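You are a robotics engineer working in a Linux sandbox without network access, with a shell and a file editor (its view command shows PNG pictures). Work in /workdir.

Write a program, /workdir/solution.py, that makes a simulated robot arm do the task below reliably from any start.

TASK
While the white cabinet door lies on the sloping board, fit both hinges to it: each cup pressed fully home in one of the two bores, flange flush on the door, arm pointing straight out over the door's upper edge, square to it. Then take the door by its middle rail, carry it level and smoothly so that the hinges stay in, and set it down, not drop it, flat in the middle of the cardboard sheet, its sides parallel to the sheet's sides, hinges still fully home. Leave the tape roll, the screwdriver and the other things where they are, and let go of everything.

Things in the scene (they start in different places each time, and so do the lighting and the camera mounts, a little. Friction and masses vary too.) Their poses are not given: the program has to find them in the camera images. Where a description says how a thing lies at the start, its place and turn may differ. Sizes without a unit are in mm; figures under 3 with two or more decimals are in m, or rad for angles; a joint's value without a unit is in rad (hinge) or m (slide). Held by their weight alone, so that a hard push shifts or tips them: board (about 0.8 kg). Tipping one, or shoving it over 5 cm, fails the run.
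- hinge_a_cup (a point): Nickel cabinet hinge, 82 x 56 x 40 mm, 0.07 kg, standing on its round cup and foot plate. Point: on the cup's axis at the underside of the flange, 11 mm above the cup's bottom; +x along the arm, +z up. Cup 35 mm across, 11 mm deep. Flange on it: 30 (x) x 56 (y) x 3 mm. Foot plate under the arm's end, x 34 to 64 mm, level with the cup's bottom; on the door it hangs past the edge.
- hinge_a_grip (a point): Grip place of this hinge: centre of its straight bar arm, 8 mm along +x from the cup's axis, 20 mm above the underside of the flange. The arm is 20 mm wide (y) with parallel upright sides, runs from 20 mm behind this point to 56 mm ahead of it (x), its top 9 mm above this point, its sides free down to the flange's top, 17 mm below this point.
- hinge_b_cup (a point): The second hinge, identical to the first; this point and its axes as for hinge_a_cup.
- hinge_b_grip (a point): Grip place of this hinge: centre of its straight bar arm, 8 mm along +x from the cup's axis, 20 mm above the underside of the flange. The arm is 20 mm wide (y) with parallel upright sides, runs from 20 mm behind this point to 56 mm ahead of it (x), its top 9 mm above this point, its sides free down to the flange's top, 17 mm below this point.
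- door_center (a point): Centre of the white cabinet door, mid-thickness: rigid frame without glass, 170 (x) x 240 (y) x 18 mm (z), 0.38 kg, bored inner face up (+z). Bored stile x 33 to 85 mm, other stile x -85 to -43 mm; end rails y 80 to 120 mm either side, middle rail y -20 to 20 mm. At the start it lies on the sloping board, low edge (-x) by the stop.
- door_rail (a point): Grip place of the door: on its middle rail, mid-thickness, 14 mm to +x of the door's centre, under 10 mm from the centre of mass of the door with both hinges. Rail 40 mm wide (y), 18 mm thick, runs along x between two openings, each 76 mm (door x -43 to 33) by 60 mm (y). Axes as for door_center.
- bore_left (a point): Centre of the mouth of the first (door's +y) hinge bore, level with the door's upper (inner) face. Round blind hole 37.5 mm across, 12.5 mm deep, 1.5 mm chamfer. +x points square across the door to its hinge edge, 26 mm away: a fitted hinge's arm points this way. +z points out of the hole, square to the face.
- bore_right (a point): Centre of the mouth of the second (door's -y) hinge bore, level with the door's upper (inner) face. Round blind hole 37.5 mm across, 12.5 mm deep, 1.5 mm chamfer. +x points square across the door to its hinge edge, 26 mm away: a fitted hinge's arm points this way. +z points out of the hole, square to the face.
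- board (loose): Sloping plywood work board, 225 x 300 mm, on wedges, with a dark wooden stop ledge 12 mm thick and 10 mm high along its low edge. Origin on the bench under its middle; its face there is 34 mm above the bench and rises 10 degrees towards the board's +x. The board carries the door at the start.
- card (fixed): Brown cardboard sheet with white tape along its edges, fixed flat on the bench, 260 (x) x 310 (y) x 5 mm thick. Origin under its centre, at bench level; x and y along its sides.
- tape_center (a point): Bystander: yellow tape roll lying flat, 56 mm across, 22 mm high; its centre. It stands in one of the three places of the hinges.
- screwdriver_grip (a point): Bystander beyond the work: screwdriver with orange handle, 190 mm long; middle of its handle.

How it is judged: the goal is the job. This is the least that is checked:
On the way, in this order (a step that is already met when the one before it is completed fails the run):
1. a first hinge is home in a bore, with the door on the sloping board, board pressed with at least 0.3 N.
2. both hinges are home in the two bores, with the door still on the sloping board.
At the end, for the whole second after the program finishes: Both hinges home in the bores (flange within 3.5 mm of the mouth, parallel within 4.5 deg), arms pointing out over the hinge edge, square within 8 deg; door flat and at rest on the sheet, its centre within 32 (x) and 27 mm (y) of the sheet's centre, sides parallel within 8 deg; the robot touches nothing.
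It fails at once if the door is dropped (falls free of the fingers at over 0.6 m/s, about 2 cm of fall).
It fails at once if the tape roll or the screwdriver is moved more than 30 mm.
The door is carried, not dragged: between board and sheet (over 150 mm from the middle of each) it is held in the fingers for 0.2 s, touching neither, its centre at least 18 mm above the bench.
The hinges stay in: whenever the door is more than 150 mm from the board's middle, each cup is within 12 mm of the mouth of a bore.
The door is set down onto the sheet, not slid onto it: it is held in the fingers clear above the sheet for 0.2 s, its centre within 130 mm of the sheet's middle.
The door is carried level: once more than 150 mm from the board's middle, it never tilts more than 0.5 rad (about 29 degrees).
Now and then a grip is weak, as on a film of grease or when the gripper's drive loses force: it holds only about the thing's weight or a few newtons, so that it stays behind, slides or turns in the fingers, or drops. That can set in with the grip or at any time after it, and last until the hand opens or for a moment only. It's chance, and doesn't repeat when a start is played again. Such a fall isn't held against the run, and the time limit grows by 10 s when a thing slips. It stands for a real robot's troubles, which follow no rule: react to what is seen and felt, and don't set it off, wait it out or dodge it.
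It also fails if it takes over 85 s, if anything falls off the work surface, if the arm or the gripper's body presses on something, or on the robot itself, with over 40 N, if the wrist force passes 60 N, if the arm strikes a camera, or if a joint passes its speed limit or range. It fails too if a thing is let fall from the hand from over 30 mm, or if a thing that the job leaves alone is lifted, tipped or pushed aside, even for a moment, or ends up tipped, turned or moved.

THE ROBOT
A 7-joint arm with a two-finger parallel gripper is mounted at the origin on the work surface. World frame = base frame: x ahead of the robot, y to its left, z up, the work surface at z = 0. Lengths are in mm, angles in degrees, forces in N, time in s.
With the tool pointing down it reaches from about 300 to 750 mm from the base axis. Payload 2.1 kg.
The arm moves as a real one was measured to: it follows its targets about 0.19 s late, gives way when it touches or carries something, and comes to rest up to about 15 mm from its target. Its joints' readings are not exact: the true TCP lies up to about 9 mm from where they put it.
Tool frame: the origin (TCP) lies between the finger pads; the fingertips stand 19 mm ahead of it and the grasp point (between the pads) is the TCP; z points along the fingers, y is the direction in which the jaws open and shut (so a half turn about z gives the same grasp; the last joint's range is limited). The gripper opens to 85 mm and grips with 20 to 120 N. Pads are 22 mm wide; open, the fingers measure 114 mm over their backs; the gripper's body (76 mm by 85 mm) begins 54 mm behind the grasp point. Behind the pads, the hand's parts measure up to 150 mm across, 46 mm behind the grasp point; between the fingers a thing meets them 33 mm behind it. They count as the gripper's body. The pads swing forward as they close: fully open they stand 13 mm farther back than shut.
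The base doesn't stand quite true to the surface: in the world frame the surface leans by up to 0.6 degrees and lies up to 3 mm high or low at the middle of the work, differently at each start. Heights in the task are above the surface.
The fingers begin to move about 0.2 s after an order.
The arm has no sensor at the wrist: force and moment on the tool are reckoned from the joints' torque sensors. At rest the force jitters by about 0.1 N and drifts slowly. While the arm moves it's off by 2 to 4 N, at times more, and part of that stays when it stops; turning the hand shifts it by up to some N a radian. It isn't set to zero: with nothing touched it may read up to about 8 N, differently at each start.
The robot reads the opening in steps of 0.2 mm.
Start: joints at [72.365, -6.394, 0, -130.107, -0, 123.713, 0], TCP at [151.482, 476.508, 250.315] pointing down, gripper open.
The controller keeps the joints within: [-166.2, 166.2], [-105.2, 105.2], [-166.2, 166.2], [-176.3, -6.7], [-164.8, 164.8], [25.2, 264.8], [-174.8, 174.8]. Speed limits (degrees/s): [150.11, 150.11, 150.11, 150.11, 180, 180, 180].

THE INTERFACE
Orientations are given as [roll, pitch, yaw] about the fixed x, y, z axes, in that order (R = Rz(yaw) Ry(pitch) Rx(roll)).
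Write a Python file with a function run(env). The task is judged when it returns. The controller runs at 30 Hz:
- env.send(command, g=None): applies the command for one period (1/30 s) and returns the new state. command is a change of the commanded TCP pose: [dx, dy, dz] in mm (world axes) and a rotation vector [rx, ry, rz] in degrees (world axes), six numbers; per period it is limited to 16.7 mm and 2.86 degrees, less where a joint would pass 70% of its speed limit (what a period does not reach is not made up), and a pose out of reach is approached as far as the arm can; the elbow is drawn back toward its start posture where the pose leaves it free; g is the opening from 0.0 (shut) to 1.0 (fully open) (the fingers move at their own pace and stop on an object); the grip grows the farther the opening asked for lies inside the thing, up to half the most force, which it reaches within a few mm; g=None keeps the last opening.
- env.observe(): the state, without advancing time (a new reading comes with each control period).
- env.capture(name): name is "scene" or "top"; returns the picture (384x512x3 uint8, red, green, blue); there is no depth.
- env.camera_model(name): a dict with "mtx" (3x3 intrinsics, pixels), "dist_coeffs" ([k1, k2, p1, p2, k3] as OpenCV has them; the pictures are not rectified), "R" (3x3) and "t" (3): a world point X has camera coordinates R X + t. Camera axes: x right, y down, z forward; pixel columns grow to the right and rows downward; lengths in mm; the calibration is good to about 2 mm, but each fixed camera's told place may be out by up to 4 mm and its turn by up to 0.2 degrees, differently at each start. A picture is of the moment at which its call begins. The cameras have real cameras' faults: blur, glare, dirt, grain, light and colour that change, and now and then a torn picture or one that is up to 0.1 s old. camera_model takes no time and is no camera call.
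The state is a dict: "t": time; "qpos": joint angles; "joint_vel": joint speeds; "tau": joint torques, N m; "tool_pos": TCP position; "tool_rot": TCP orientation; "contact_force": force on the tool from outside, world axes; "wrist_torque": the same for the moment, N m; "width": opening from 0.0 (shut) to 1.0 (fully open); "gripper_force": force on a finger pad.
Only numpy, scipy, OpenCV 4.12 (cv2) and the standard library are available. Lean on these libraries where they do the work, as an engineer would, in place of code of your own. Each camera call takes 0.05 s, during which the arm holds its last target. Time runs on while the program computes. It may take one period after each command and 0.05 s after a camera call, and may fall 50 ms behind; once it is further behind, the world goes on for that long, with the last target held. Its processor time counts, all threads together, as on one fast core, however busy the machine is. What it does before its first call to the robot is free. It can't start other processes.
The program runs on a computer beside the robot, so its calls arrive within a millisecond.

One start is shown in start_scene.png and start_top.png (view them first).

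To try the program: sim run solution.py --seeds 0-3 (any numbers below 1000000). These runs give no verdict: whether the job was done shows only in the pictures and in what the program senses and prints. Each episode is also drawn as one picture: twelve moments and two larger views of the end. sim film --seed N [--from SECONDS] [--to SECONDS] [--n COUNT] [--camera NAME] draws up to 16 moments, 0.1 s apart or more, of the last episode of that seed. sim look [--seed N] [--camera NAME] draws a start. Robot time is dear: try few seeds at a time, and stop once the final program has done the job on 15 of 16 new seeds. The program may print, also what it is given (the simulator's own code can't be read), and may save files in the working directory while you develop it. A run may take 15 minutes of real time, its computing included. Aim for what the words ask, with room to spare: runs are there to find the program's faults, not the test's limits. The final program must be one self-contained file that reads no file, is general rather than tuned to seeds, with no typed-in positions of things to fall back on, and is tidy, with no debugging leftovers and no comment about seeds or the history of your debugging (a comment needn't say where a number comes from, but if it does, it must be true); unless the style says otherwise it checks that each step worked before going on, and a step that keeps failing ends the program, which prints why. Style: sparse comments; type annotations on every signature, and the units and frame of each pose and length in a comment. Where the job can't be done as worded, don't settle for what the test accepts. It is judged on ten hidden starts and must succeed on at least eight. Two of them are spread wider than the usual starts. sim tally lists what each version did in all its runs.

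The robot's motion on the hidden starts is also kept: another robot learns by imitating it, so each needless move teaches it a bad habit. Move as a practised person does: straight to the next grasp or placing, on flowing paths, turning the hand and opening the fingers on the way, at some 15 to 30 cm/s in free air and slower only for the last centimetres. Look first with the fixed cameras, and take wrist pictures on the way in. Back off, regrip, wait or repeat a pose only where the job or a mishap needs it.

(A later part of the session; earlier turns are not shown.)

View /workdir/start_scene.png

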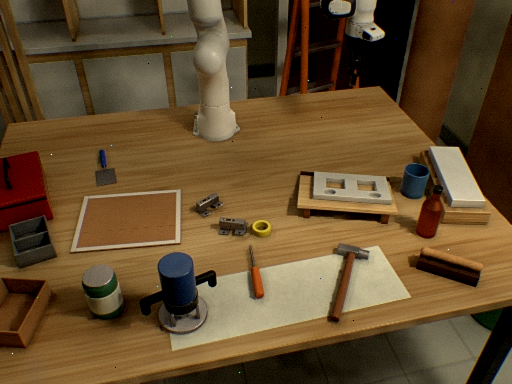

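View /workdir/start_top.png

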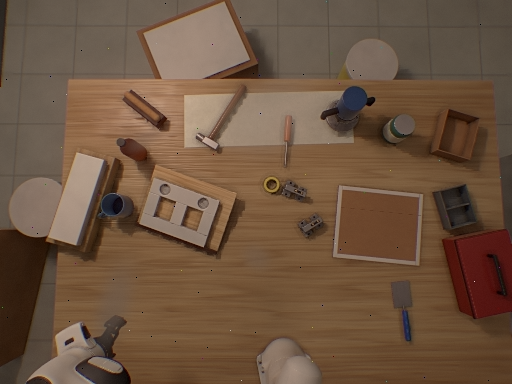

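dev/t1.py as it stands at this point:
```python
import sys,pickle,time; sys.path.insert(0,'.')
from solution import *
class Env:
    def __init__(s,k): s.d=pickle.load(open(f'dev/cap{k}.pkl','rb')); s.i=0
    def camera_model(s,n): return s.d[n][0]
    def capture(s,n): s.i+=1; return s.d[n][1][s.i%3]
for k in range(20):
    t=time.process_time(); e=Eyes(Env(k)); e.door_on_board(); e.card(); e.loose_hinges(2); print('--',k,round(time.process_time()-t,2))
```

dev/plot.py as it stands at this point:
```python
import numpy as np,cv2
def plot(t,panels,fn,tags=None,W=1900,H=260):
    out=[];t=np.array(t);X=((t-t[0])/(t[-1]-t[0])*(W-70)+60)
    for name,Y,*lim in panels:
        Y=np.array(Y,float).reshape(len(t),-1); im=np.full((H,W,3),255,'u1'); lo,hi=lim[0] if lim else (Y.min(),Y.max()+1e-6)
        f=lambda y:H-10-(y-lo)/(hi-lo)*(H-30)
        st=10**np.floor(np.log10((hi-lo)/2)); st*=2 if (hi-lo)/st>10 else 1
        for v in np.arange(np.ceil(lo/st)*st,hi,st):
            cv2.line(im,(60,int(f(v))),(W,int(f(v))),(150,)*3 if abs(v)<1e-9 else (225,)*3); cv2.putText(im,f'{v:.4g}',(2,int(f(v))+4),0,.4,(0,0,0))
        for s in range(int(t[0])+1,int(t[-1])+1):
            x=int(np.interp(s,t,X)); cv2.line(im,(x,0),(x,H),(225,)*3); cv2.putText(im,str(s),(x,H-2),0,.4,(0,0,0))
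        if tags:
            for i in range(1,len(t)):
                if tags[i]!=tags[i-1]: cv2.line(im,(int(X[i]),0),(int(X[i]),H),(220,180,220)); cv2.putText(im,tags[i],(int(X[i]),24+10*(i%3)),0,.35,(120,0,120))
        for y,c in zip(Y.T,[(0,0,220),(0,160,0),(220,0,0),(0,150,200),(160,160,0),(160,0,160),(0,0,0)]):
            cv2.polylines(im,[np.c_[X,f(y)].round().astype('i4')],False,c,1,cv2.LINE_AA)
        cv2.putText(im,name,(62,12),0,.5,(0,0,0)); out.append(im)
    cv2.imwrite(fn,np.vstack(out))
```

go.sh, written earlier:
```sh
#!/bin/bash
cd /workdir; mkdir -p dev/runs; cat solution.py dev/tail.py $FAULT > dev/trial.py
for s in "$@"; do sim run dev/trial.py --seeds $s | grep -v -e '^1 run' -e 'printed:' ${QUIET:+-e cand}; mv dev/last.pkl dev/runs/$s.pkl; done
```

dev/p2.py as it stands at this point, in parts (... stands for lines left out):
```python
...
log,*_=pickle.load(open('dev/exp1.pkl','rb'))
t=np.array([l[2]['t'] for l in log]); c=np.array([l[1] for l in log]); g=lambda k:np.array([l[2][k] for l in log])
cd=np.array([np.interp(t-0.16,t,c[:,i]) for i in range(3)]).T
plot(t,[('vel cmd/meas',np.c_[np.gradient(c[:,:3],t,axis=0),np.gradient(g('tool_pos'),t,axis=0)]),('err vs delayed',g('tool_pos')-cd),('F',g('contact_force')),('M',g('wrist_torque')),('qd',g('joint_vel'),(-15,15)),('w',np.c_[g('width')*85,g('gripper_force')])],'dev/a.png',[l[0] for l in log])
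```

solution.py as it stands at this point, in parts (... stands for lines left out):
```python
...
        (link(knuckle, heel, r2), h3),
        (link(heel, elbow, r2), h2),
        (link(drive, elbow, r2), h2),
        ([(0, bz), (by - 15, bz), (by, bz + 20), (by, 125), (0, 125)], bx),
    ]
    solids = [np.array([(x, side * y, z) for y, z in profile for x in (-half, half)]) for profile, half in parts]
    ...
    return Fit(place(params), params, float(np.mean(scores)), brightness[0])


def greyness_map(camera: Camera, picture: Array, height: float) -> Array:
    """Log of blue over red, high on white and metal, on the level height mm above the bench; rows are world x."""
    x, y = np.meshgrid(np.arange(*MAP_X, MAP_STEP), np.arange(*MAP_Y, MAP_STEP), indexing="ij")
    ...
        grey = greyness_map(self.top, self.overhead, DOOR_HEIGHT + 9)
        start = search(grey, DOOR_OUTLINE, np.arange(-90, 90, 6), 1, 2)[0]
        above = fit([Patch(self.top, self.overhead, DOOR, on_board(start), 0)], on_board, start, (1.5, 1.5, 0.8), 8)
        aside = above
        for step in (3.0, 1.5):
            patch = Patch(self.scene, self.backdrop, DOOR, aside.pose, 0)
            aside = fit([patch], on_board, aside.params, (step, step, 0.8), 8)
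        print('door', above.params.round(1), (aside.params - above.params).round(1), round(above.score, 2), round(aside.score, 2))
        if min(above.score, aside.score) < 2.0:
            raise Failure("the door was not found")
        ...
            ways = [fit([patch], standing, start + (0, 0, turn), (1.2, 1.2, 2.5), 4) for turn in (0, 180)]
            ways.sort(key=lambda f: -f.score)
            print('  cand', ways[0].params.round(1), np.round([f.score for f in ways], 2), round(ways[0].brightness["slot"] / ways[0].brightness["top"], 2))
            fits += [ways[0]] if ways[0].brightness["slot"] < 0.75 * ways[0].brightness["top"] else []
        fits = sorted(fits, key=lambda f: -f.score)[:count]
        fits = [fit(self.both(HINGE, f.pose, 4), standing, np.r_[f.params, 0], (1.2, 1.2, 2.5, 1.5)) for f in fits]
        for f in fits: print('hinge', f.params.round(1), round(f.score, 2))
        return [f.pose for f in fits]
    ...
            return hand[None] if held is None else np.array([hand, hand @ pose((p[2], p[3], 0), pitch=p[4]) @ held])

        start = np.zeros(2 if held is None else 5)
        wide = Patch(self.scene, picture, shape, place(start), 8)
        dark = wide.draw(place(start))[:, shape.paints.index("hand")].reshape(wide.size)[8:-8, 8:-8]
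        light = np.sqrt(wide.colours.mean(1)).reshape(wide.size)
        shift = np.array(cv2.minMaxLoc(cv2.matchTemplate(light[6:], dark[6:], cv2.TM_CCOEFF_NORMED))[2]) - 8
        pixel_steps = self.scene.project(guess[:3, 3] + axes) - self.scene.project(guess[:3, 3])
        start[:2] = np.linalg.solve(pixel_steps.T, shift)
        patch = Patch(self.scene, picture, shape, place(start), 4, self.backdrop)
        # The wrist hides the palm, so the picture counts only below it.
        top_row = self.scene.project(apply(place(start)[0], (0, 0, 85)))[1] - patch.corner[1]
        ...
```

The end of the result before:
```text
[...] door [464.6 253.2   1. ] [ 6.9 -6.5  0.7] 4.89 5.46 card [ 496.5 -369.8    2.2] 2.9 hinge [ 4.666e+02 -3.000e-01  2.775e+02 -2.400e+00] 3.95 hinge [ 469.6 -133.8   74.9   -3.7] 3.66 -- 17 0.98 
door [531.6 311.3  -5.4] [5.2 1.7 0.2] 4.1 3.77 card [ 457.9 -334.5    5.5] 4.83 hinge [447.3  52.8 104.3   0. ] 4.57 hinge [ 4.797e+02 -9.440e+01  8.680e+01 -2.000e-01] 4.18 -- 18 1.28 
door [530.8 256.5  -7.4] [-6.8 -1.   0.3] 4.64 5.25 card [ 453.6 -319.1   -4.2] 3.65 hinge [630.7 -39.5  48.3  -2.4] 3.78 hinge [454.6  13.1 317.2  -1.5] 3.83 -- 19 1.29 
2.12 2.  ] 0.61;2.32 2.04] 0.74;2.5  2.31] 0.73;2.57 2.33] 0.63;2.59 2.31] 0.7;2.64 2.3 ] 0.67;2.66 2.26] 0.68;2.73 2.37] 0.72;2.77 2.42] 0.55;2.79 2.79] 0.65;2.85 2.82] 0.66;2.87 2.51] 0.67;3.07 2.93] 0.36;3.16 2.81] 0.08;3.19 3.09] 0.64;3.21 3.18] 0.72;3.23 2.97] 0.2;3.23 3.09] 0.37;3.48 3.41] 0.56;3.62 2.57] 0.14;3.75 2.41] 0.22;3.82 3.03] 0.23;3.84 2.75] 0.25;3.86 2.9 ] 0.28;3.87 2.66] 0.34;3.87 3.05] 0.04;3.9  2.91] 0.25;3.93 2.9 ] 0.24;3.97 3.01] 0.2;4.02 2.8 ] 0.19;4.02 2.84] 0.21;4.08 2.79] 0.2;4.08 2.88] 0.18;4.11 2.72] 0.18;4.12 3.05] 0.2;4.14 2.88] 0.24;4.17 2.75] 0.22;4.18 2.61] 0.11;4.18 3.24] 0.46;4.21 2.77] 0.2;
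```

```bash
cd /workdir; python - <<'E'
s=open('solution.py').read()
s=s.replace('''def greyness_map(''','''def align(camera: Camera, shade: Array, shape: Shape, paint: str, poses: Array, axes: Array) -> Array:
    """Coarse steps in mm along two world axes that lay one paint of a shape on the bright part of shade."""
    reach = 9  # pixels
    patch = Patch(camera, np.dstack([shade] * 3), shape, poses, reach)
    template = patch.draw(poses)[:, shape.paints.index(paint)].reshape(patch.size)[reach:-reach, reach:-reach]
    match = cv2.matchTemplate(patch.colours[:, 0].reshape(patch.size), template, cv2.TM_CCOEFF_NORMED)
    origin = poses.reshape(-1, 4, 4)[0, :3, 3]
    pixel_steps = camera.project(origin + axes) - camera.project(origin)
    return np.linalg.solve(pixel_steps.T, np.array(cv2.minMaxLoc(match)[3]) - reach)


def greyness_map(''')
a=s.index("        aside = above\n"); b=s.index("        print('door'")
s=s[:a]+'''        start = above.params + np.r_[align(self.scene, self.backdrop[..., 2], DOOR, "top", above.pose, np.eye(3)[:2]), 0]
        aside = fit([Patch(self.scene, self.backdrop, DOOR, on_board(start), 0)], on_board, start, (1.5, 1.5, 0.8), 8)
'''+s[b:]
a=s.index("        wide = Patch("); b=s.index("        patch = Patch(self.scene, picture, shape, place(start), 4")
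s=s[:a]+'''        start[:2] = align(self.scene, -np.sqrt(picture.mean(2)), shape, "hand", place(start), axes)
'''+s[b:]
a=s.index("            fits += [ways[0]] if"); b=s.index("        fits = [fit(self.both")
s=s[:a]+'''            # Only a hinge has a dark slot at one end, and so fits much better one way round than the other.
            if ways[0].brightness["slot"] < 0.85 * ways[0].brightness["top"]:
                fits.append((ways[0].score - ways[1].score, ways[0]))
        fits = [f for lead, f in sorted(fits, key=lambda item: -item[0])[:count] if lead > 0.35]
'''+s[b:]
s=s.replace("(by, 125), (0, 125)","(by, 110), (0, 110)")
open('solution.py','w').write(s)
E
OPENBLAS_NUM_THREADS=1 python dev/t1.py > dev/o.txt; grep -v -e cand -e card dev/o.txt | tr '\n' ' ' | sed 's/door/\ndoor/g'; echo;  grep cand dev/o.txt | sed 's/.*\] \[//; s/\]//' | awk '{print $1-$2, $3}' | sort -n | tail -48 | head -16 | tr '\n' ';'
cat > dev/p3.py <<'E'
import sys,pickle; sys.path[:0]=['dev','.']
from plot import *
from solution import *
log,pics,looks,cm=pickle.load(open(f'dev/runs/{sys.argv[1]}.pkl','rb'))
if len(sys.argv)>2: log=[l for l in log if float(sys.argv[2])<l[3]['t']<float(sys.argv[3])]
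t=np.array([l[3]['t'] for l in log]); c=np.array([l[1] for l in log]); g=lambda k:np.array([l[3][k] for l in log])
m=np.array([coordinates(pose(l[3]['tool_pos'],*l[3]['tool_rot'][::-1])@pose(roll=180)) for l in log])
cd=np.array([np.interp(t-0.18,t,c[:,i]) for i in range(6)]).T
e=m-cd; e[:,3]=wrap(e[:,3])
plot(t,[('vel',np.gradient(m[:,:3],t,axis=0)),('z',np.c_[m[:,2],c[:,2]],(20,160)),('err vs delayed',e,(-15,15)),('trim',[l[2] for l in log]),('F',g('contact_force')-[l[4] for l in log]),('w',np.c_[g('width')*85,g('gripper_force')])],'dev/a.png',[l[0].split('/')[-1] for l in log],H=240)
cam=Camera(cm['scene']); L=[]
for pic,a,poses,cen,bd in looks:
    cam.centre=cen; u,v=cam.project(poses[0,:3,3]).astype(int); u-=30;v-=32; K=8
    im=cv2.resize(((pic[v:v+60,u:u+60,::-1]/255.)**.7*255).astype('u1'),None,fx=K,fy=K,interpolation=cv2.INTER_CUBIC)
    px=lambda T,P:((cam.project(apply(T,P))-(u,v)+.5)*K).astype('i4')
    for f in half_hand(a[1],1,0)[:1]+half_hand(a[1],-1,0)[:1]: cv2.polylines(im,[cv2.convexHull(px(poses[0],f.outlines[0]))],True,(0,255,0))
    if len(poses)>1:
        for P in (rect(34,64,-24,24,-6),rect(-15,15,-28,28,3),rect(-12,64,-10,10,29)): cv2.polylines(im,[px(poses[1],P)],True,(255,255,0))
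    L.append(im)
while len(L)%4: L.append(L[0]*0)
cv2.imwrite('dev/b.png',np.vstack([np.hstack(L[i:i+4]) for i in range(0,len(L),4)]))
E
QUIET=1 dev/go.sh 1; python dev/p3.py 1
```

View /workdir/dev/a.png

View /workdir/dev/b.png

```text

door [492.9 202.8  -3.5] [-18.2   3.7   0.8] 4.02 5.51 hinge [ 626.5 -139.1   93.4   -3.3] 3.78 hinge [ 544.4 -163.9  174.4   -3.7] 3.38 -- 0 1.44 
door [476.  234.9 -14.3] [ 6.9 -7.  -0.1] 4.06 3.87 hinge [610.7 -97.2   9.2  -0.8] 4.25 hinge [ 6.813e+02  4.240e+01  7.140e+01 -4.000e-01] 4.5 -- 1 1.31 
door [473.6 289.2  -6.1] [-3.8  2.9  0.5] 4.74 5.08 hinge [707.  -33.7 328.4  -2. ] 4.11 hinge [562.5  47.1 136.   -1.9] 3.84 -- 2 1.03 
door [436.3 269.6  -6.5] [ 6.1 -1.8  0.4] 4.86 4.34 hinge [ 5.142e+02 -9.170e+01  2.189e+02 -3.000e-01] 3.94 hinge [452.4  54.4 266.1  -0.9] 3.74 -- 3 1.19 
door [408.4 221.6  12.3] [-9.6  2.5  0.5] 4.31 4.31 hinge [507.4 -81.5 139.7  -1.3] 4.72 hinge [580.1 -20.2 289.4  -1.6] 4.28 -- 4 0.93 
door [540.9 338.6  18.3] [-2.2 -1.4  0.9] 4.79 5.14 hinge [493.8  85.5 338.3  -3. ] 3.89 hinge [ 499.7 -125.3  145.5   -5. ] 3.85 -- 5 1.04 
door [463.7 184.4 -17.2] [-0.1  1.1  0.1] 3.72 4.24 hinge [ 5.284e+02 -9.980e+01  9.570e+01 -2.000e-01] 3.97 hinge [ 621.5 -137.8   85.4   -0.7] 4.21 -- 6 1.3 
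door [447.5 207.4   3. ] [-5.7  4.3  0.4] 4.79 4.7 hinge [679.    3.5 271.1  -2.4] 4.2 hinge [ 441.5 -140.   128.2   -3.3] 4.1 -- 7 1.46 
door [444.5 281.9  -2.9] [10.7 -1.8 -0.2] 4.38 5.52 hinge [546.7  46.7 230.6   1.9] 4.14 hinge [ 6.896e+02 -6.050e+01  1.481e+02  5.000e-01] 3.97 -- 8 1.1 
door [421.6 262.5   6.4] [-6.1  1.4 -0.1] 5.09 5.47 hinge [ 450.2 -126.4   83.2   -0.6] 4.09 hinge [ 4.719e+02  1.870e+01  5.720e+01 -4.000e-01] 4.15 -- 9 1.34 
door [504.5 269.7   4.7] [1.3 3.9 0.5] 4.28 4.03 hinge [544.8  47.2 332.   -1.2] 4.45 hinge [443.  -83.4 288.4  -1.4] 4.05 -- 10 1.28 
door [422.4 271.6  17.5] [ 5.6 -3.7 -0. ] 3.27 3.41 hinge [653.4 -21.3  68.5   2.1] 4.54 hinge [474.4  44.9 307.9   0.6] 4.24 -- 11 1.3 
door [398.8 207.6 -30. ] [10.1 -4.1 -0.4] 4.47 4.03 hinge [607.   28.5 150.3   2.6] 4.27 hinge [523.8 -43.8 285.    2.7] 4.25 -- 12 1.45 
door [529.2 259.9 -12. ] [-1.4 -2.   0.2] 4.42 5.52 hinge [ 4.328e+02 -2.330e+01  1.074e+02 -4.000e-01] 3.89 hinge [615.2 -21.8 181.7  -1. ] 3.82 -- 13 1.36 
door [409.8 257.7 -15.1] [ 0.9 -1.3  0. ] 3.98 3.61 hinge [432.1 -70.7 191.5  -1.5] 4.07 hinge [ 621.1 -105.9  138.4   -0.8] 3.98 -- 14 1.34 
door [479.  346.7  16.9] [ 4.5 -1.   0.4] 4.6 4.8 hinge [551.4 -50.6 322.4  -3. ] 3.84 hinge [ 470.9 -124.8  177.1   -3.3] 3.7 -- 15 1.25 
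door [523.3 229.   -6. ] [4.9 6.9 0.2] 4.74 4.34 hinge [459.5 -31.1  99.    1. ] 3.68 hinge [686.2 -12.   67.5   0.9] 3.91 -- 16 1.29 
door [464.6 253.2   1. ] [ 6.9 -6.5  0.6] 4.89 5.51 hinge [ 469.6 -133.6   74.7   -3.6] 3.67 hinge [ 4.666e+02 -2.000e-01  2.774e+02 -2.200e+00] 3.94 -- 17 1.23 
door [531.6 311.3  -5.4] [5.2 1.6 0.1] 4.1 3.75 hinge [ 4.796e+02 -9.430e+01  8.670e+01 -2.000e-01] 4.2 hinge [447.3  52.8 104.4   0. ] 4.58 -- 18 1.28 
door [530.8 256.5  -7.4] [-6.9 -0.9  0.4] 4.64 5.38 hinge [454.8  13.1 317.2  -1.5] 3.82 hinge [630.7 -39.5  48.1  -2.5] 3.76 -- 19 1.33 
0.35 0.99;0.35 0.99;0.35 1.01;0.36 0.67;0.36 0.72;0.37 0.75;0.4 0.68;0.44 0.87;0.79 0.23;0.82 0.04;0.94 0.46;0.95 0.36;0.96 0.2;0.96 0.28;0.99 0.25;1.02 0.21;seed 1: ran (35.78 s, 0.74 s of it while the program computed)
  peaks (forces smoothed over 0.04 s; joint_speed as a share of its limit): {'wrist_N': 13.63, 'joint_speed': 0.69}
    door [476.  234.8 -14.3] [ 6.9 -6.7 -0.3] 4.05 3.92
    card [ 444.6 -366.4    1. ] 3.74
    hinge [ 6.108e+02 -9.740e+01  9.300e+00 -5.000e-01] 4.24
    hinge [681.   42.5  71.2  -0.7] 4.52
      t=4.9 look [11.3  4.5] 4.54 off [ 0.  11.7  3.3] err [ 7.9  0.7 -2.4  0.4  0.6  0. ]
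      t=6.7 grasp 18.9 [-11.2   6.  -29.3] [0.1 0.1 7.4] 61.4
      t=9.6 look [-3.5  0.2 -9.2 -2.1 10.7] 3.6 off [-1.7  8.6  3.4] err [ 0.5  1.5 -0.4 -0.7  0.2 -0.4]
      t=10.9 touch [ 4.8 -0.6  7.5] [-1.1 -0.3  4. ]
      t=13.4 home [-1.1 -0.5 -0.9] [-5.3  0.5  8.8]
      t=13.4 look [-0.3 -0.3 -5.2  3.6 -9.3] 3.65 off [-1.5  8.2  3.3] err [  1.   -0.7 -12.9  -0.   -0.1  -0.1]
       seen [-0.6  2.8 -5. ] 9.4
      t=16.3 look [ 5.3 -1.7] 4.38 off [ 0.3 13.3  2. ] err [ 0.7  5.1 -5.6  0.9  0.4  1.5]
      t=17.8 grasp 18.9 [-11.   1. -28.] [-0.1  3.   0.1] 60.2
      t=20.5 look [-4.   0.9  3.8  0.2  6.2] 4.03 off [-1.9  9.8  2.4] err [ 0.6  0.1 -0.8 -0.8  0.  -0.1]
      t=21.8 touch [5.5 0.6 8.1] [0.4 0.8 4.5]
      t=23.8 home [4.  1.9 6.9] [ 5.9  0.5 10.2]
      t=23.8 look [ 0.2  0.6  7.7 -1.1  9.2] 4.35 off [-2.5 10.2  2.6] err [ 5.   0.7 -4.3  0.1 -0.1 -0.4]
       seen [6.8 1.1 9.7] 8.8
      t=25.8 look [-1.1 -1. ] 3.83 off [-1.9  8.8  2.2] err [ 1.2  0.5 -4.8  0.  -0.2  0.8]
       fitted [ 2.8 -1.9  0.1 -1.7] 3.3
       fitted [ 2.2  6.5 11.9 -1.2] 3.17
      t=27.5 grasp 38.4 [-16.1  -0.8 -11.5] [-1.5 -0.8 -4.6] 64.0
      t=32.6 down [ 2.5 -0.6  4.6] [ 0.9 -0.1  7.1]
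      t=34.3 look [ 3.9 -6. ] 4.36 off [ 4.1 13.5 -0.5] err [-4.6  4.4  2.4  0.   0.5  0.5]
seed 1 drawn, picture: /workdir/pics/film_22_1.png
```

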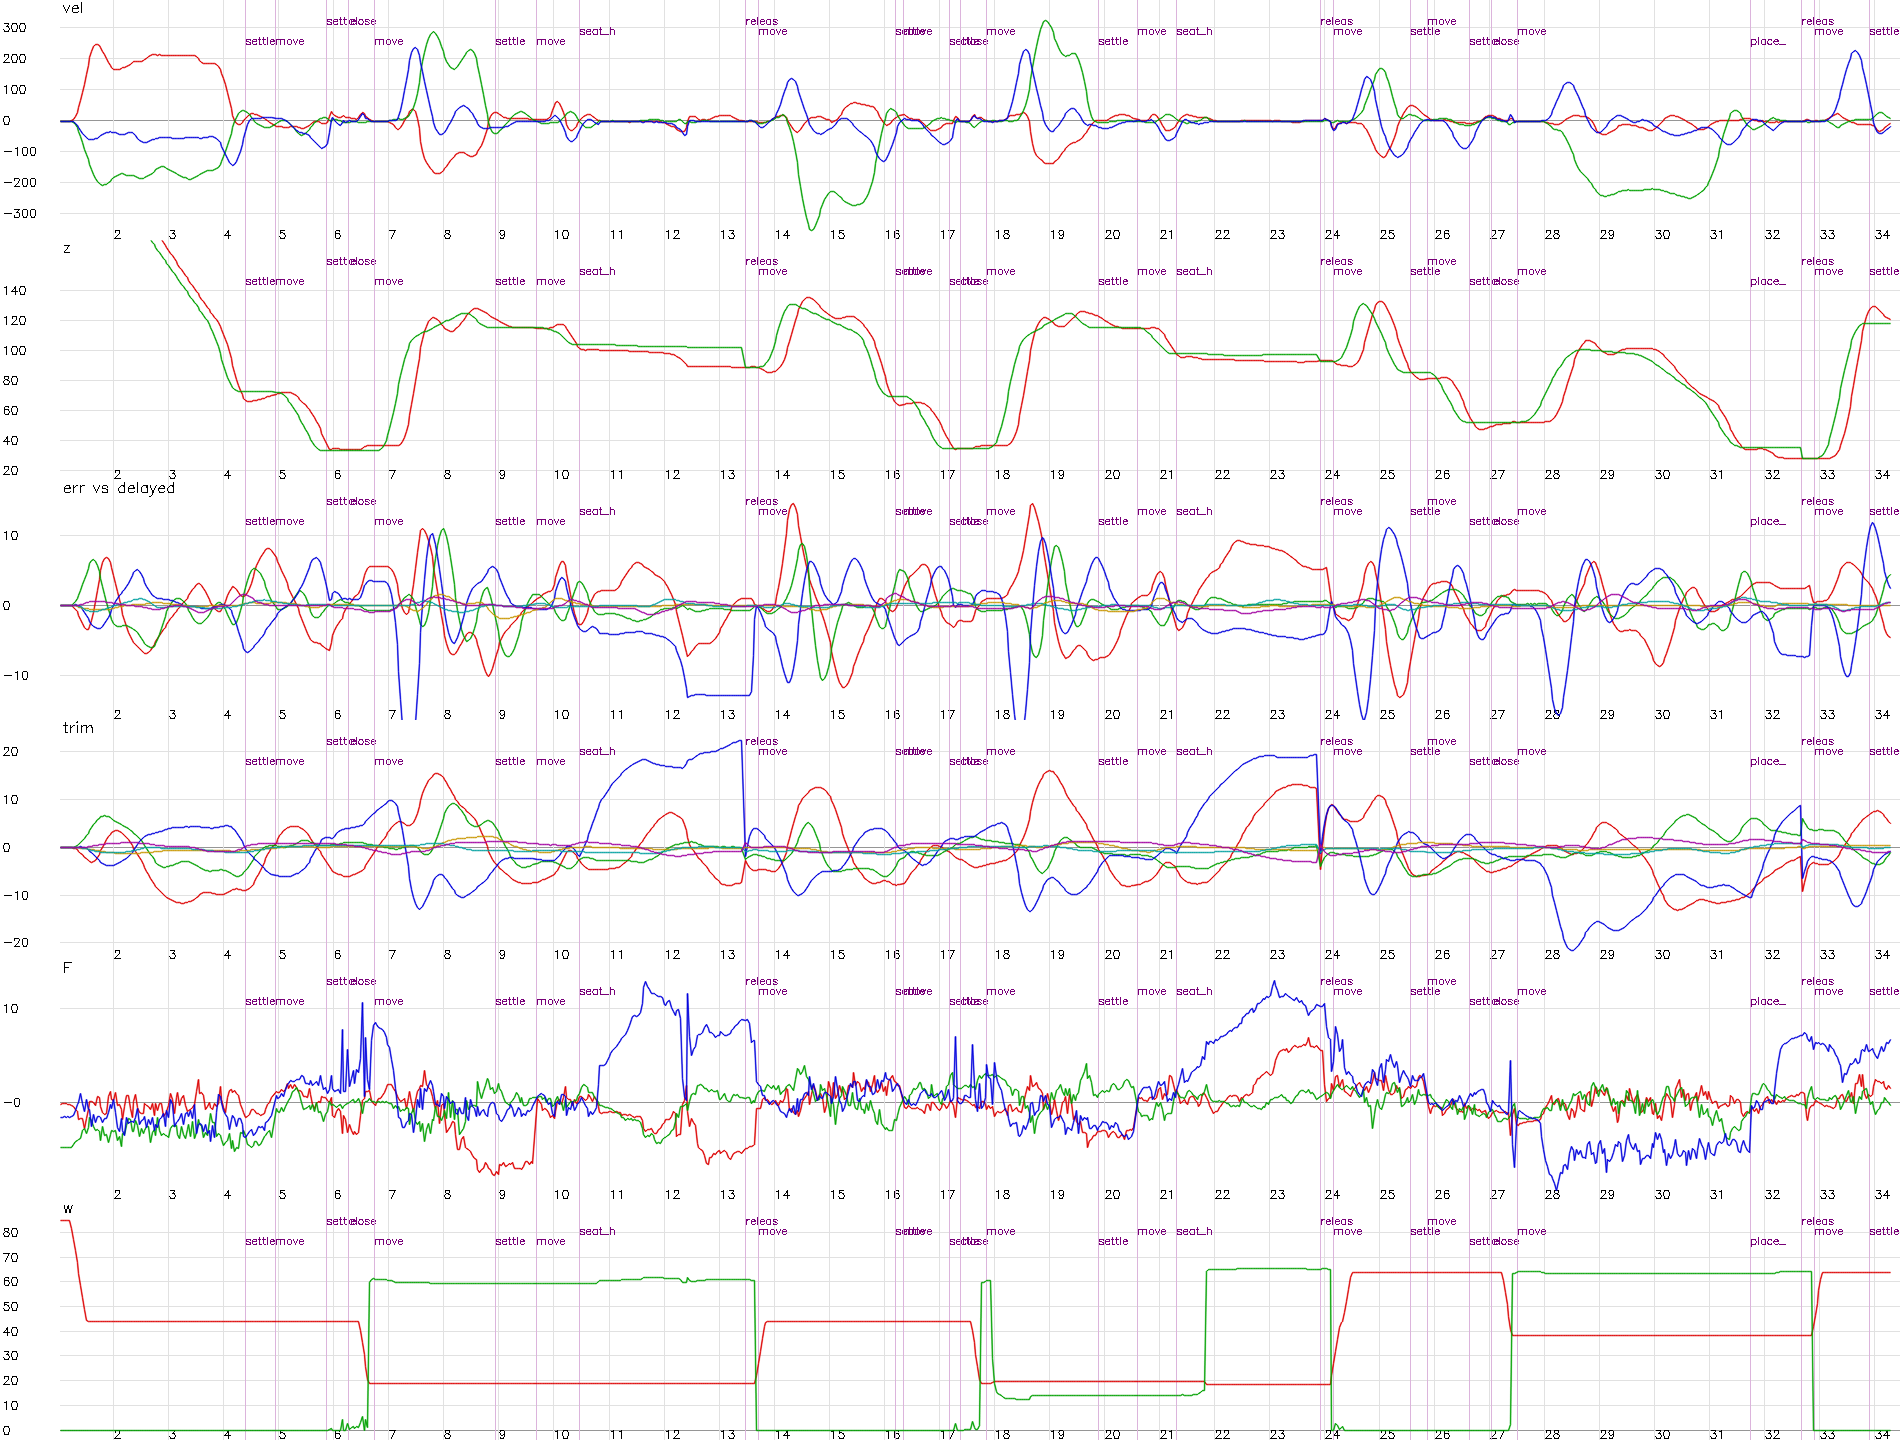

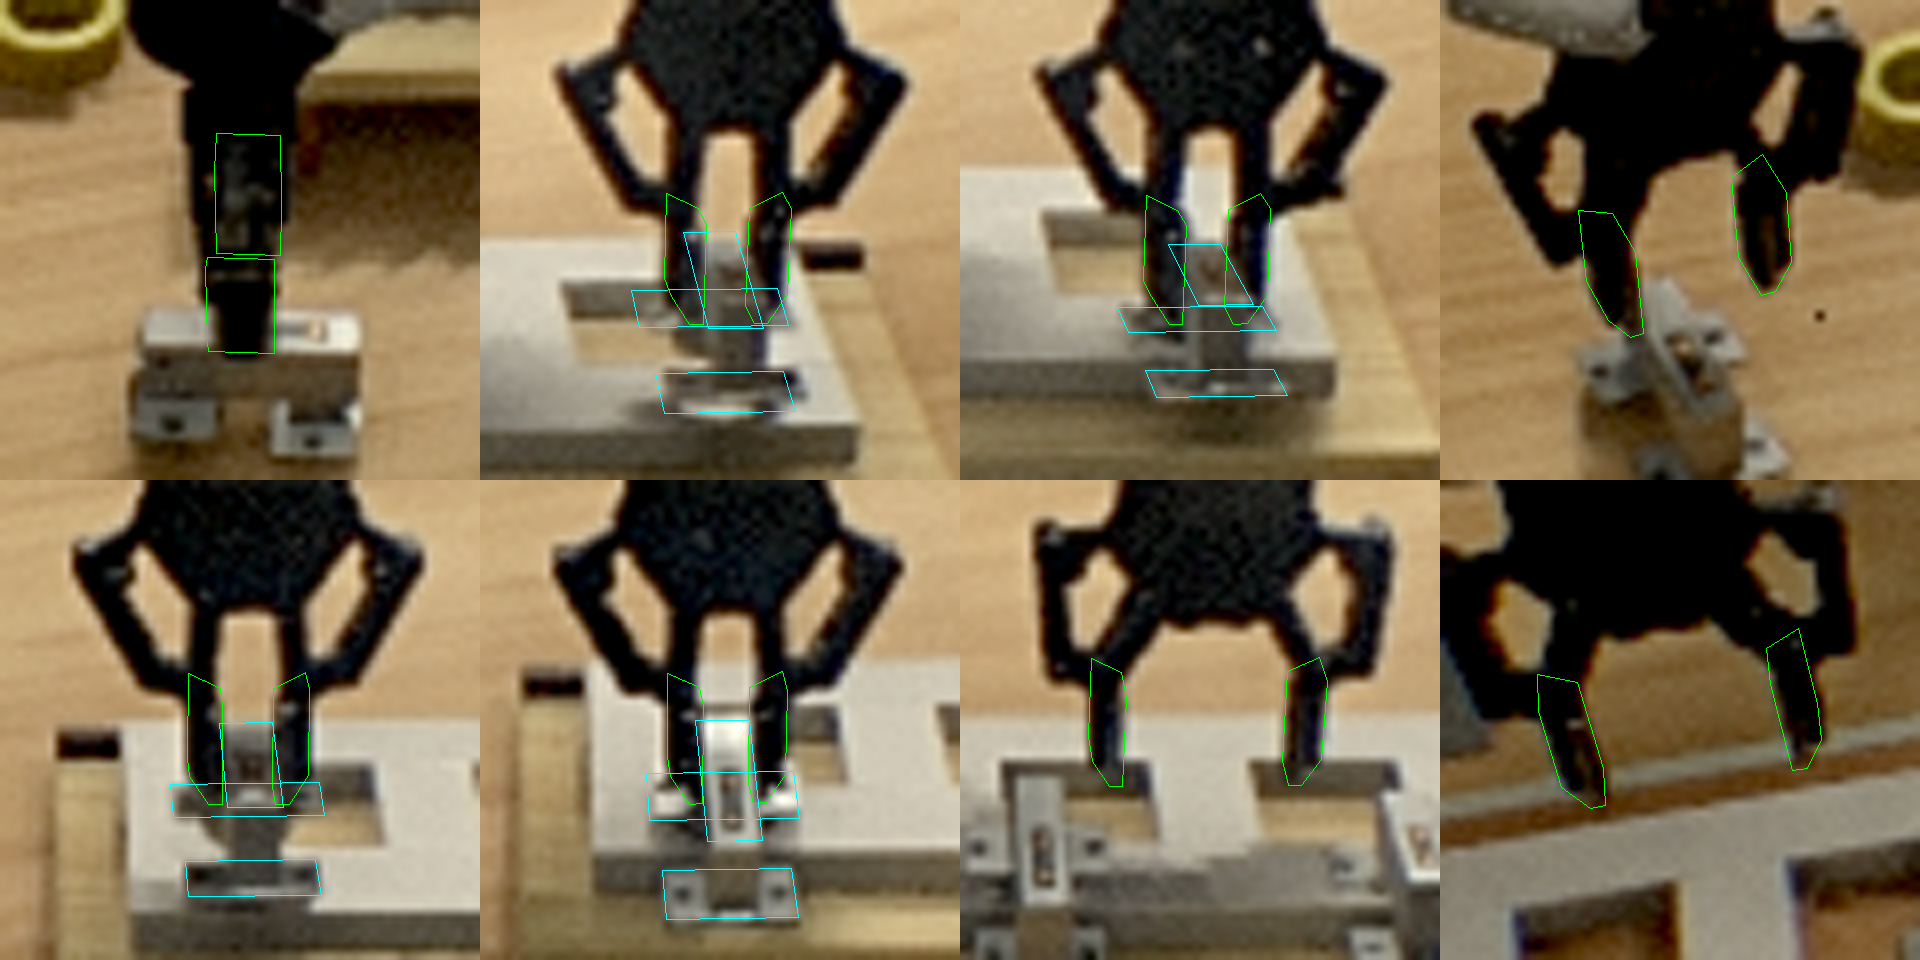

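View /workdir/pics/film_22_1.png

```bash
cd /workdir; sim film --seed 1 --from 5.5 --to 14 --n 12 --camera foo; sim film --seed 1 --from 5.5 --to 14 --n 12; cat > dev/dump.py <<'E'
import sys,pickle,numpy as np
log,*_=pickle.load(open(f'dev/runs/{sys.argv[1]}.pkl','rb'))
np.set_printoptions(suppress=True,linewidth=200)
for l in [l for l in log if float(sys.argv[2])<l[3]['t']<float(sys.argv[3])][::int(sys.argv[4])]:
    s=l[3]; print(round(s['t'],2),l[0].split('/')[-1],l[1][:3].round(1),s['tool_pos'].round(1),s['tool_rot'].round(1),(s['contact_force']-l[4]).round(1),s['wrist_torque'].round(2),round(s['width']*85,1),round(s['gripper_force'],1))
E
python dev/dump.py 1 5.7 6.9 1;python dev/dump.py 1 17 18.2 1; python dev/dump.py 1 26.5 27.6 2
```

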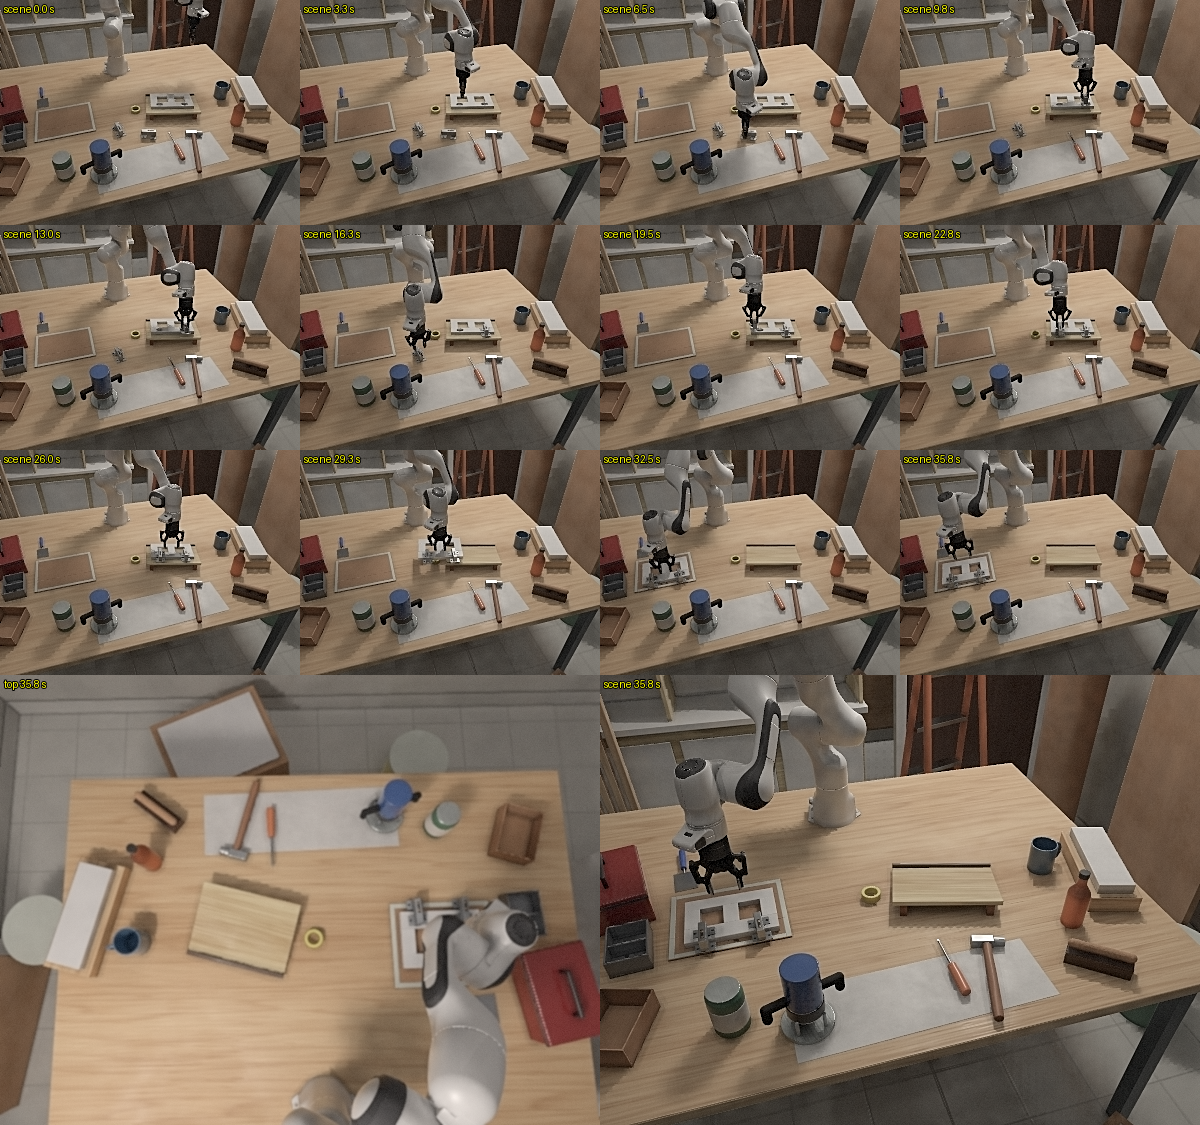

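```text
picture: /workdir/pics/part_0_1.png
5.71 move [676.3  17.1  34. ] [671.   15.4  50.4] [-180.    -0.1   71. ] [ 0.1 -1.   1.8] [-0.19  0.02 -0.19] 44.0 0.0
5.74 move [676.3  17.1  33.4] [670.9  15.6  47.7] [-180.    -0.1   71. ] [ 0.1 -1.   2.9] [-0.11 -0.02 -0.17] 44.0 0.0
5.78 move [676.3  17.1  33.1] [670.7  15.9  44.8] [-179.9   -0.1   71.1] [ 0.7 -1.3  2.3] [-0.17 -0.01 -0.24] 44.0 0.0
5.81 move [676.3  17.1  33. ] [670.5  16.3  41.9] [-179.9   -0.1   71.2] [ 0.6 -2.   1.3] [-0.23  0.03 -0.27] 44.0 0.0
5.84 move [676.3  17.1  33. ] [670.2  16.6  39.1] [-179.9   -0.1   71.3] [ 0.5 -1.2  1.6] [-0.19 -0.02 -0.2 ] 44.0 0.1
5.88 settle [676.3  17.1  33. ] [670.   17.   36.5] [-179.9   -0.    71.3] [ 0.2 -1.   1. ] [-0.21  0.02 -0.22] 44.0 0.1
5.91 settle [676.3  17.1  33. ] [669.9  17.2  34.3] [-179.9    0.    71.4] [0.  0.1 1.4] [-0.19  0.03 -0.15] 44.0 0.4
5.94 settle [676.3  17.1  33. ] [671.1  17.1  34.1] [179.9   0.   71.4] [ 0.5 -0.3  2.9] [-0.3  -0.14 -0.1 ] 44.0 0.8
5.97 settle [676.3  17.1  33. ] [672.1  17.2  34.8] [179.8   0.   71.4] [-1.4 -0.2  1.5] [-0.18  0.07 -0.04] 44.0 0.0
6.01 settle [676.3  17.1  33. ] [672.8  17.4  35. ] [179.7  -0.   71.4] [-1.6 -0.3  1.2] [-0.2   0.12 -0.05] 44.0 0.0
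6.04 settle [676.3  17.1  33. ] [673.3  17.6  34.9] [179.7  -0.   71.4] [-1.  -0.5  1.2] [-0.19  0.08 -0.1 ] 44.0 0.0
6.08 settle [676.3  17.1  33. ] [673.8  17.8  34.7] [179.7  -0.1  71.4] [-0.7 -0.4  1.4] [-0.18  0.06 -0.09] 44.0 0.0
6.11 settle [676.3  17.1  33. ] [674.2  17.9  34.3] [179.7  -0.1  71.4] [-0.9 -0.2  0.9] [-0.2   0.1  -0.07] 44.0 0.0
6.14 settle [676.3  17.1  33. ] [674.5  17.8  33.9] [179.7  -0.1  71.4] [-3.3 -0.7  7.8] [-0.46  0.45 -0.08] 44.0 4.3
6.17 settle [676.3  17.1  33. ] [675.2  17.6  34.1] [179.6  -0.1  71.4] [-1.4 -0.4  1.2] [-0.2   0.12 -0.05] 44.0 0.0
6.21 settle [676.3  17.1  33. ] [675.7  17.5  34. ] [179.6  -0.1  71.3] [-1.9 -0.2  1.2] [-0.2   0.15 -0.01] 44.0 0.0
6.24 settle [676.3  17.1  33. ] [676.1  17.5  33.8] [179.6  -0.1  71.3] [-3.2 -0.1  5.6] [-0.27  0.36 -0.02] 44.0 2.7
6.28 close [676.3  17.1  33. ] [676.6  17.3  33.9] [179.6  -0.1  71.3] [-2.4 -0.   1.7] [-0.24  0.21  0.02] 44.0 0.5
6.31 close [676.3  17.1  33. ] [677.   17.3  33.9] [179.6  -0.2  71.3] [-2.9  0.2  2.5] [-0.23  0.28  0.04] 44.0 1.1
6.34 close [676.3  17.1  33. ] [677.3  17.2  33.8] [179.5  -0.2  71.3] [-3.4  0.3  3.4] [-0.22  0.31  0.04] 44.0 1.7
6.38 close [676.3  17.1  33. ] [677.6  17.1  33.9] [179.5  -0.2  71.3] [-3.   0.   2.1] [-0.24  0.26  0.04] 44.0 0.8
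6.41 close [676.3  17.1  33. ] [677.8  17.1  33.8] [179.5  -0.2  71.3] [-3.4  0.1  3.5] [-0.27  0.3   0.05] 44.0 1.5
6.44 close [676.3  17.1  33. ] [678.   17.1  33.8] [179.5  -0.2  71.3] [-3.1  0.5  3.2] [-0.22  0.29  0.06] 44.0 1.4
6.47 close [676.3  17.1  33. ] [678.6  16.9  34.2] [179.4  -0.2  71.3] [-1.3 -0.1  4.7] [-0.31  0.18 -0.05] 40.5 3.4
6.51 close [676.3  17.1  33. ] [679.4  16.8  34.9] [179.3  -0.2  71.3] [ 0.2 -1.1 10.6] [-0.47 -0.06 -0.11] 35.7 5.8
6.54 close [676.3  17.1  33. ] [680.6  16.5  35.8] [179.2  -0.2  71.2] [0.4 0.  0.6] [-0.29  0.11 -0.12] 30.8 0.1
6.58 close [676.3  17.1  33. ] [681.1  16.5  36. ] [179.2  -0.2  71.2] [1.2 0.1 6.9] [-0.41 -0.15 -0.12] 25.8 4.6
6.61 close [676.3  17.1  33. ] [681.6  16.3  36.4] [179.1  -0.2  71.2] [1.2 0.1 2.4] [-0.29  0.01 -0.15] 20.8 1.3
6.64 close [676.3  17.1  33. ] [681.9  16.3  36.6] [179.1  -0.3  71.2] [1.3 0.4 1.4] [-0.24 -0.03 -0.14] 18.9 59.8
6.67 close [676.3  17.1  33. ] [682.   16.3  36.5] [179.1  -0.3  71.2] [0.3 0.2 6.6] [-0.32  0.28 -0.14] 18.9 61.2
6.71 close [676.3  17.1  33. ] [681.9  16.3  36.5] [179.1  -0.3  71.2] [-0.1  0.1  8.2] [-0.33  0.33 -0.1 ] 18.9 61.4
6.74 move [676.3  17.1  33. ] [681.9  16.3  36.5] [179.1  -0.3  71.2] [-0.3  0.   8.5] [-0.33  0.4  -0.13] 18.9 61.3
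6.78 move [676.3  17.1  33.2] [681.9  16.3  36.5] [179.1  -0.3  71.2] [ 0.  -0.   8.3] [-0.32  0.34 -0.12] 18.9 61.3
6.81 move [676.4  17.1  33.5] [681.9  16.3  36.5] [179.1  -0.3  71.2] [0.4 0.1 8. ] [-0.36  0.23 -0.13] 18.9 61.2
6.84 move [676.4  17.   34.2] [681.9  16.3  36.4] [179.1  -0.3  71.2] [0.5 0.  7.9] [-0.33  0.17 -0.12] 18.9 61.2
6.88 move [676.5  17.   35.5] [681.9  16.3  36.4] [179.1  -0.2  71.2] [0.8 0.1 7.8] [-0.36  0.09 -0.14] 18.9 61.2
17.02 move [ 596.3 -113.    35.3] [ 595.3 -112.    50.1] [-179.6   -0.2    9. ] [-0.5 -0.2  1.3] [-0.11  0.16 -0.52] 44.0 0.0
17.06 move [ 596.3 -113.    34.8] [ 594.7 -111.7   47.7] [-179.6   -0.2    9. ] [-0.1  0.5  1.1] [-0.1   0.15 -0.45] 44.0 0.0
17.09 move [ 596.3 -113.    34.6] [ 594.2 -111.3   45.2] [-179.6   -0.2    9.1] [-0.2  0.6  0.3] [-0.09  0.2  -0.45] 44.0 0.0
17.12 move [ 596.3 -113.    34.5] [ 593.9 -111.1   42.7] [-179.6   -0.2    9.1] [-0.7  1.7  0.7] [-0.06  0.17 -0.36] 44.0 0.0
17.16 move [ 596.3 -113.    34.5] [ 593.7 -110.9   40.4] [-179.6   -0.2    9.1] [-0.3  1.9  1.3] [-0.04  0.1  -0.35] 44.0 0.0
17.19 settle [ 596.3 -113.    34.5] [ 593.5 -110.7   38.2] [-179.6   -0.1    9.1] [0.2 2.9 0.2] [-0.02  0.15 -0.27] 44.0 0.0
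17.23 settle [ 596.3 -113.    34.5] [ 593.3 -110.6   36.3] [-179.6   -0.1    9.1] [-0.1  3.2  0.2] [-0.03  0.15 -0.23] 44.0 0.0
17.26 settle [ 596.3 -113.    34.5] [ 593.1 -110.6   34.7] [-179.6   -0.1    9.1] [-0.3  2.   0.5] [-0.03  0.12 -0.32] 44.0 0.0
17.29 settle [ 596.3 -113.    34.5] [ 593.4 -110.7   34.2] [-179.7   -0.2    9.1] [-1.6  1.7  7. ] [-0.13  0.37 -0.38] 44.0 2.9
17.32 settle [ 596.3 -113.    34.5] [ 594.  -110.8   34.7] [-179.7   -0.2    9.1] [0.5 1.5 0.3] [-0.04  0.15 -0.36] 44.0 0.0
17.36 settle [ 596.3 -113.    34.5] [ 594.1 -110.8   34.7] [-179.7   -0.2    9.1] [ 0.4  1.5 -0.1] [-0.06  0.22 -0.36] 44.0 0.0
17.39 close [ 596.3 -113.    34.5] [ 594.1 -110.9   34.6] [-179.7   -0.2    9.1] [ 0.4  1.5 -0.1] [-0.04  0.19 -0.37] 44.0 0.0
17.43 close [ 596.3 -113.    34.5] [ 594.  -111.    34.6] [-179.6   -0.2    9.1] [0.3 1.7 0.2] [-0.    0.18 -0.36] 44.0 0.1
17.46 close [ 596.3 -113.    34.5] [ 594.  -111.    34.5] [-179.6   -0.2    9.1] [0.3 1.8 0.7] [ 0.02  0.18 -0.37] 44.0 0.4
17.49 close [ 596.3 -113.    34.5] [ 594.  -111.1   34.5] [-179.7   -0.2    9.1] [0.3 1.8 0.7] [-0.01  0.21 -0.37] 44.0 0.4
17.52 close [ 596.3 -113.    34.5] [ 594.  -111.2   34.5] [-179.7   -0.2    9.2] [0.2 1.6 0.6] [ 0.    0.22 -0.36] 44.0 0.3
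17.56 close [ 596.3 -113.    34.5] [ 594.  -111.3   34.5] [-179.7   -0.2    9.2] [-0.1  1.9  0.5] [ 0.    0.21 -0.34] 44.0 0.3
17.59 close [ 596.3 -113.    34.5] [ 594.1 -111.6   34.7] [-179.7   -0.2    9.3] [-0.3  1.6  6.2] [-0.27  0.32 -0.34] 40.5 3.5
17.62 close [ 596.3 -113.    34.5] [ 595.  -112.4   35.3] [-179.9   -0.3    9.4] [-0.2  1.7  2. ] [-0.2  0.3 -0.3] 35.7 1.3
17.66 close [ 596.3 -113.    34.5] [ 595.6 -113.1   35.8] [-179.9   -0.4    9.4] [-0.5  1.4  0.3] [-0.18  0.31 -0.34] 30.8 0.4
17.69 close [ 596.3 -113.    34.5] [ 596.  -113.6   36.2] [-180.    -0.4    9.4] [-0.4  2.4 -1. ] [ 0.17  0.39 -0.34] 25.8 0.6
17.73 close [ 596.3 -113.    34.5] [ 596.2 -113.8   36.3] [-180.    -0.4    9.4] [-0.7  2.9  2. ] [ 0.04  0.37 -0.28] 20.8 1.8
17.76 close [ 596.3 -113.    34.5] [ 596.8 -113.8   36.7] [180.   -0.5   9.5] [ 0.1  2.6 -0.6] [-0.05  0.22 -0.25] 18.9 60.1
17.79 close [ 596.3 -113.    34.5] [ 597.1 -113.8   36.7] [180.   -0.5   9.5] [ 0.1  2.9 -0.3] [-0.04  0.18 -0.23] 18.9 60.1
17.82 close [ 596.3 -113.    34.5] [ 597.2 -113.8   36.6] [180.   -0.5   9.6] [-0.2  3.1  0.5] [-0.02  0.25 -0.23] 18.9 60.2
17.86 move [ 596.3 -113.    34.6] [ 597.2 -113.8   36.6] [179.9  -0.5   9.6] [-0.7  2.9  4. ] [-0.18  0.44 -0.22] 18.9 60.9
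17.89 move [ 596.3 -113.    34.7] [ 597.3 -113.8   36.6] [179.9  -0.5   9.6] [-0.3  2.9  2.7] [-0.14  0.28 -0.23] 18.9 60.6
17.93 move [ 596.3 -113.    35. ] [ 597.3 -113.7   36.6] [179.9  -0.5   9.7] [-0.6  2.8  2.6] [-0.1   0.35 -0.25] 18.9 60.6
17.96 move [ 596.3 -113.    35.7] [ 597.2 -113.7   36.5] [179.9  -0.5   9.7] [-0.5  3.  -0.2] [-0.    0.23 -0.25] 19.5 29.0
17.99 move [ 596.3 -113.    37. ] [ 597.2 -113.7   36.4] [179.9  -0.4   9.7] [-1.4  2.7  4.3] [-0.15  0.45 -0.26] 19.7 19.2
18.02 move [ 596.3 -113.    38.9] [ 597.3 -113.6   36.4] [179.9  -0.4   9.7] [-1.1  2.9  2.7] [-0.06  0.35 -0.23] 19.7 15.9
18.06 move [ 596.4 -113.1   41.7] [ 597.3 -113.7   36.4] [179.9  -0.4   9.7] [-0.9  2.9  2.2] [-0.07  0.36 -0.24] 19.7 14.8
18.09 move [ 596.4 -113.1   45.2] [ 597.3 -113.7   36.4] [179.9  -0.4   9.7] [-1.1  2.8  1.7] [-0.11  0.36 -0.22] 19.7 14.5
18.12 move [ 596.5 -113.2   49.5] [ 597.4 -113.6   36.4] [179.9  -0.4   9.7] [-1.1  2.5  1.3] [-0.08  0.35 -0.28] 19.7 14.2
18.16 move [ 596.5 -113.2   54.6] [ 597.5 -113.6   36.5] [179.8  -0.4   9.6] [-0.9  2.5  0.1] [-0.05  0.3  -0.28] 19.7 13.5
18.19 move [ 596.6 -113.3   60.3] [ 597.6 -113.6   36.6] [179.8  -0.4   9.6] [-0.6  2.4 -0.9] [-0.03  0.26 -0.28] 19.7 12.8
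26.51 move [489.1 223.1  52.8] [487.1 225.   66.1] [-179.6   -9.8  -14.9] [-1.  -0.4 -0.4] [ 0.18  0.45 -0.51] 64.0 0.0
26.57 move [489.2 223.1  52.3] [486.8 224.1  60.2] [-179.6   -9.7  -14.9] [-0.7 -1.1 -0. ] [ 0.16  0.41 -0.55] 64.0 0.0
26.64 settle [489.2 223.1  52.3] [486.3 223.1  54.7] [-179.7   -9.6  -14.8] [-0.9 -0.5  1. ] [ 0.07  0.32 -0.51] 64.0 0.0
26.71 settle [489.2 223.1  52.3] [485.9 222.3  50.6] [-179.8   -9.5  -14.8] [-0.8 -0.2  1. ] [ 0.09  0.3  -0.48] 64.0 0.0
26.77 settle [489.2 223.1  52.3] [485.6 221.8  48.1] [-179.8   -9.5  -14.7] [-0.8 -1.4  1.2] [ 0.07  0.29 -0.56] 64.0 0.0
26.84 settle [489.2 223.1  52.3] [485.6 221.7  47.3] [-179.9   -9.6  -14.6] [-1.1 -1.3  1.3] [ 0.07  0.29 -0.58] 64.0 0.0
26.91 settle [489.2 223.1  52.3] [486.2 222.1  47.8] [-179.9   -9.7  -14.6] [-0.9 -1.3  0.7] [ 0.13  0.37 -0.57] 64.0 0.0
26.98 settle [489.2 223.1  52.3] [487.3 222.9  48.6] [-179.9   -9.8  -14.5] [-1.6 -1.1 -0.3] [ 0.18  0.44 -0.6 ] 64.0 0.0
27.04 close [489.2 223.1  52.3] [488.5 223.6  49.6] [-179.8  -10.   -14.5] [-1.1 -0.7  0.2] [ 0.16  0.41 -0.54] 64.0 0.0
27.11 close [489.2 223.1  52.3] [489.6 224.2  50.3] [-179.8  -10.1  -14.5] [-0.8 -1.7 -0.3] [ 0.17  0.43 -0.6 ] 64.0 0.0
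27.18 close [489.2 223.1  52.3] [490.2 224.4  50.8] [-179.8  -10.2  -14.5] [-1.1 -2.  -0.3] [ 0.16  0.45 -0.63] 64.0 0.0
27.24 close [489.2 223.1  52.3] [490.6 224.4  51. ] [-179.8  -10.2  -14.4] [-1.  -1.7 -0.9] [ 0.19  0.47 -0.61] 60.6 0.0
27.31 close [489.2 223.1  52.3] [490.7 224.3  51. ] [-179.8  -10.2  -14.4] [-1.2 -1.8 -1.2] [ 0.2   0.51 -0.61] 51.0 0.0
27.38 close [489.2 223.1  52.3] [490.9 223.6  51.5] [-179.8  -10.3  -14.5] [-3.5 -1.3  4.5] [ 0.1   0.88 -0.66] 41.1 2.5
27.44 close [489.2 223.1  52.3] [491.4 223.3  52.4] [-179.8  -10.3  -14.5] [-0.6 -0.1 -6.9] [ 0.32  0.64 -0.42] 38.4 63.4
27.51 move [489.2 223.1  52.3] [491.4 223.3  52.2] [-179.8  -10.3  -14.5] [-2.4 -1.6 -1. ] [-0.04  0.89 -0.61] 38.4 64.3
27.57 move [489.2 223.1  52.3] [491.4 223.3  52.2] [-179.8  -10.4  -14.5] [-2.2 -1.7 -1. ] [-0.04  0.79 -0.63] 38.4 64.3
refused: cameras: scene, top
```

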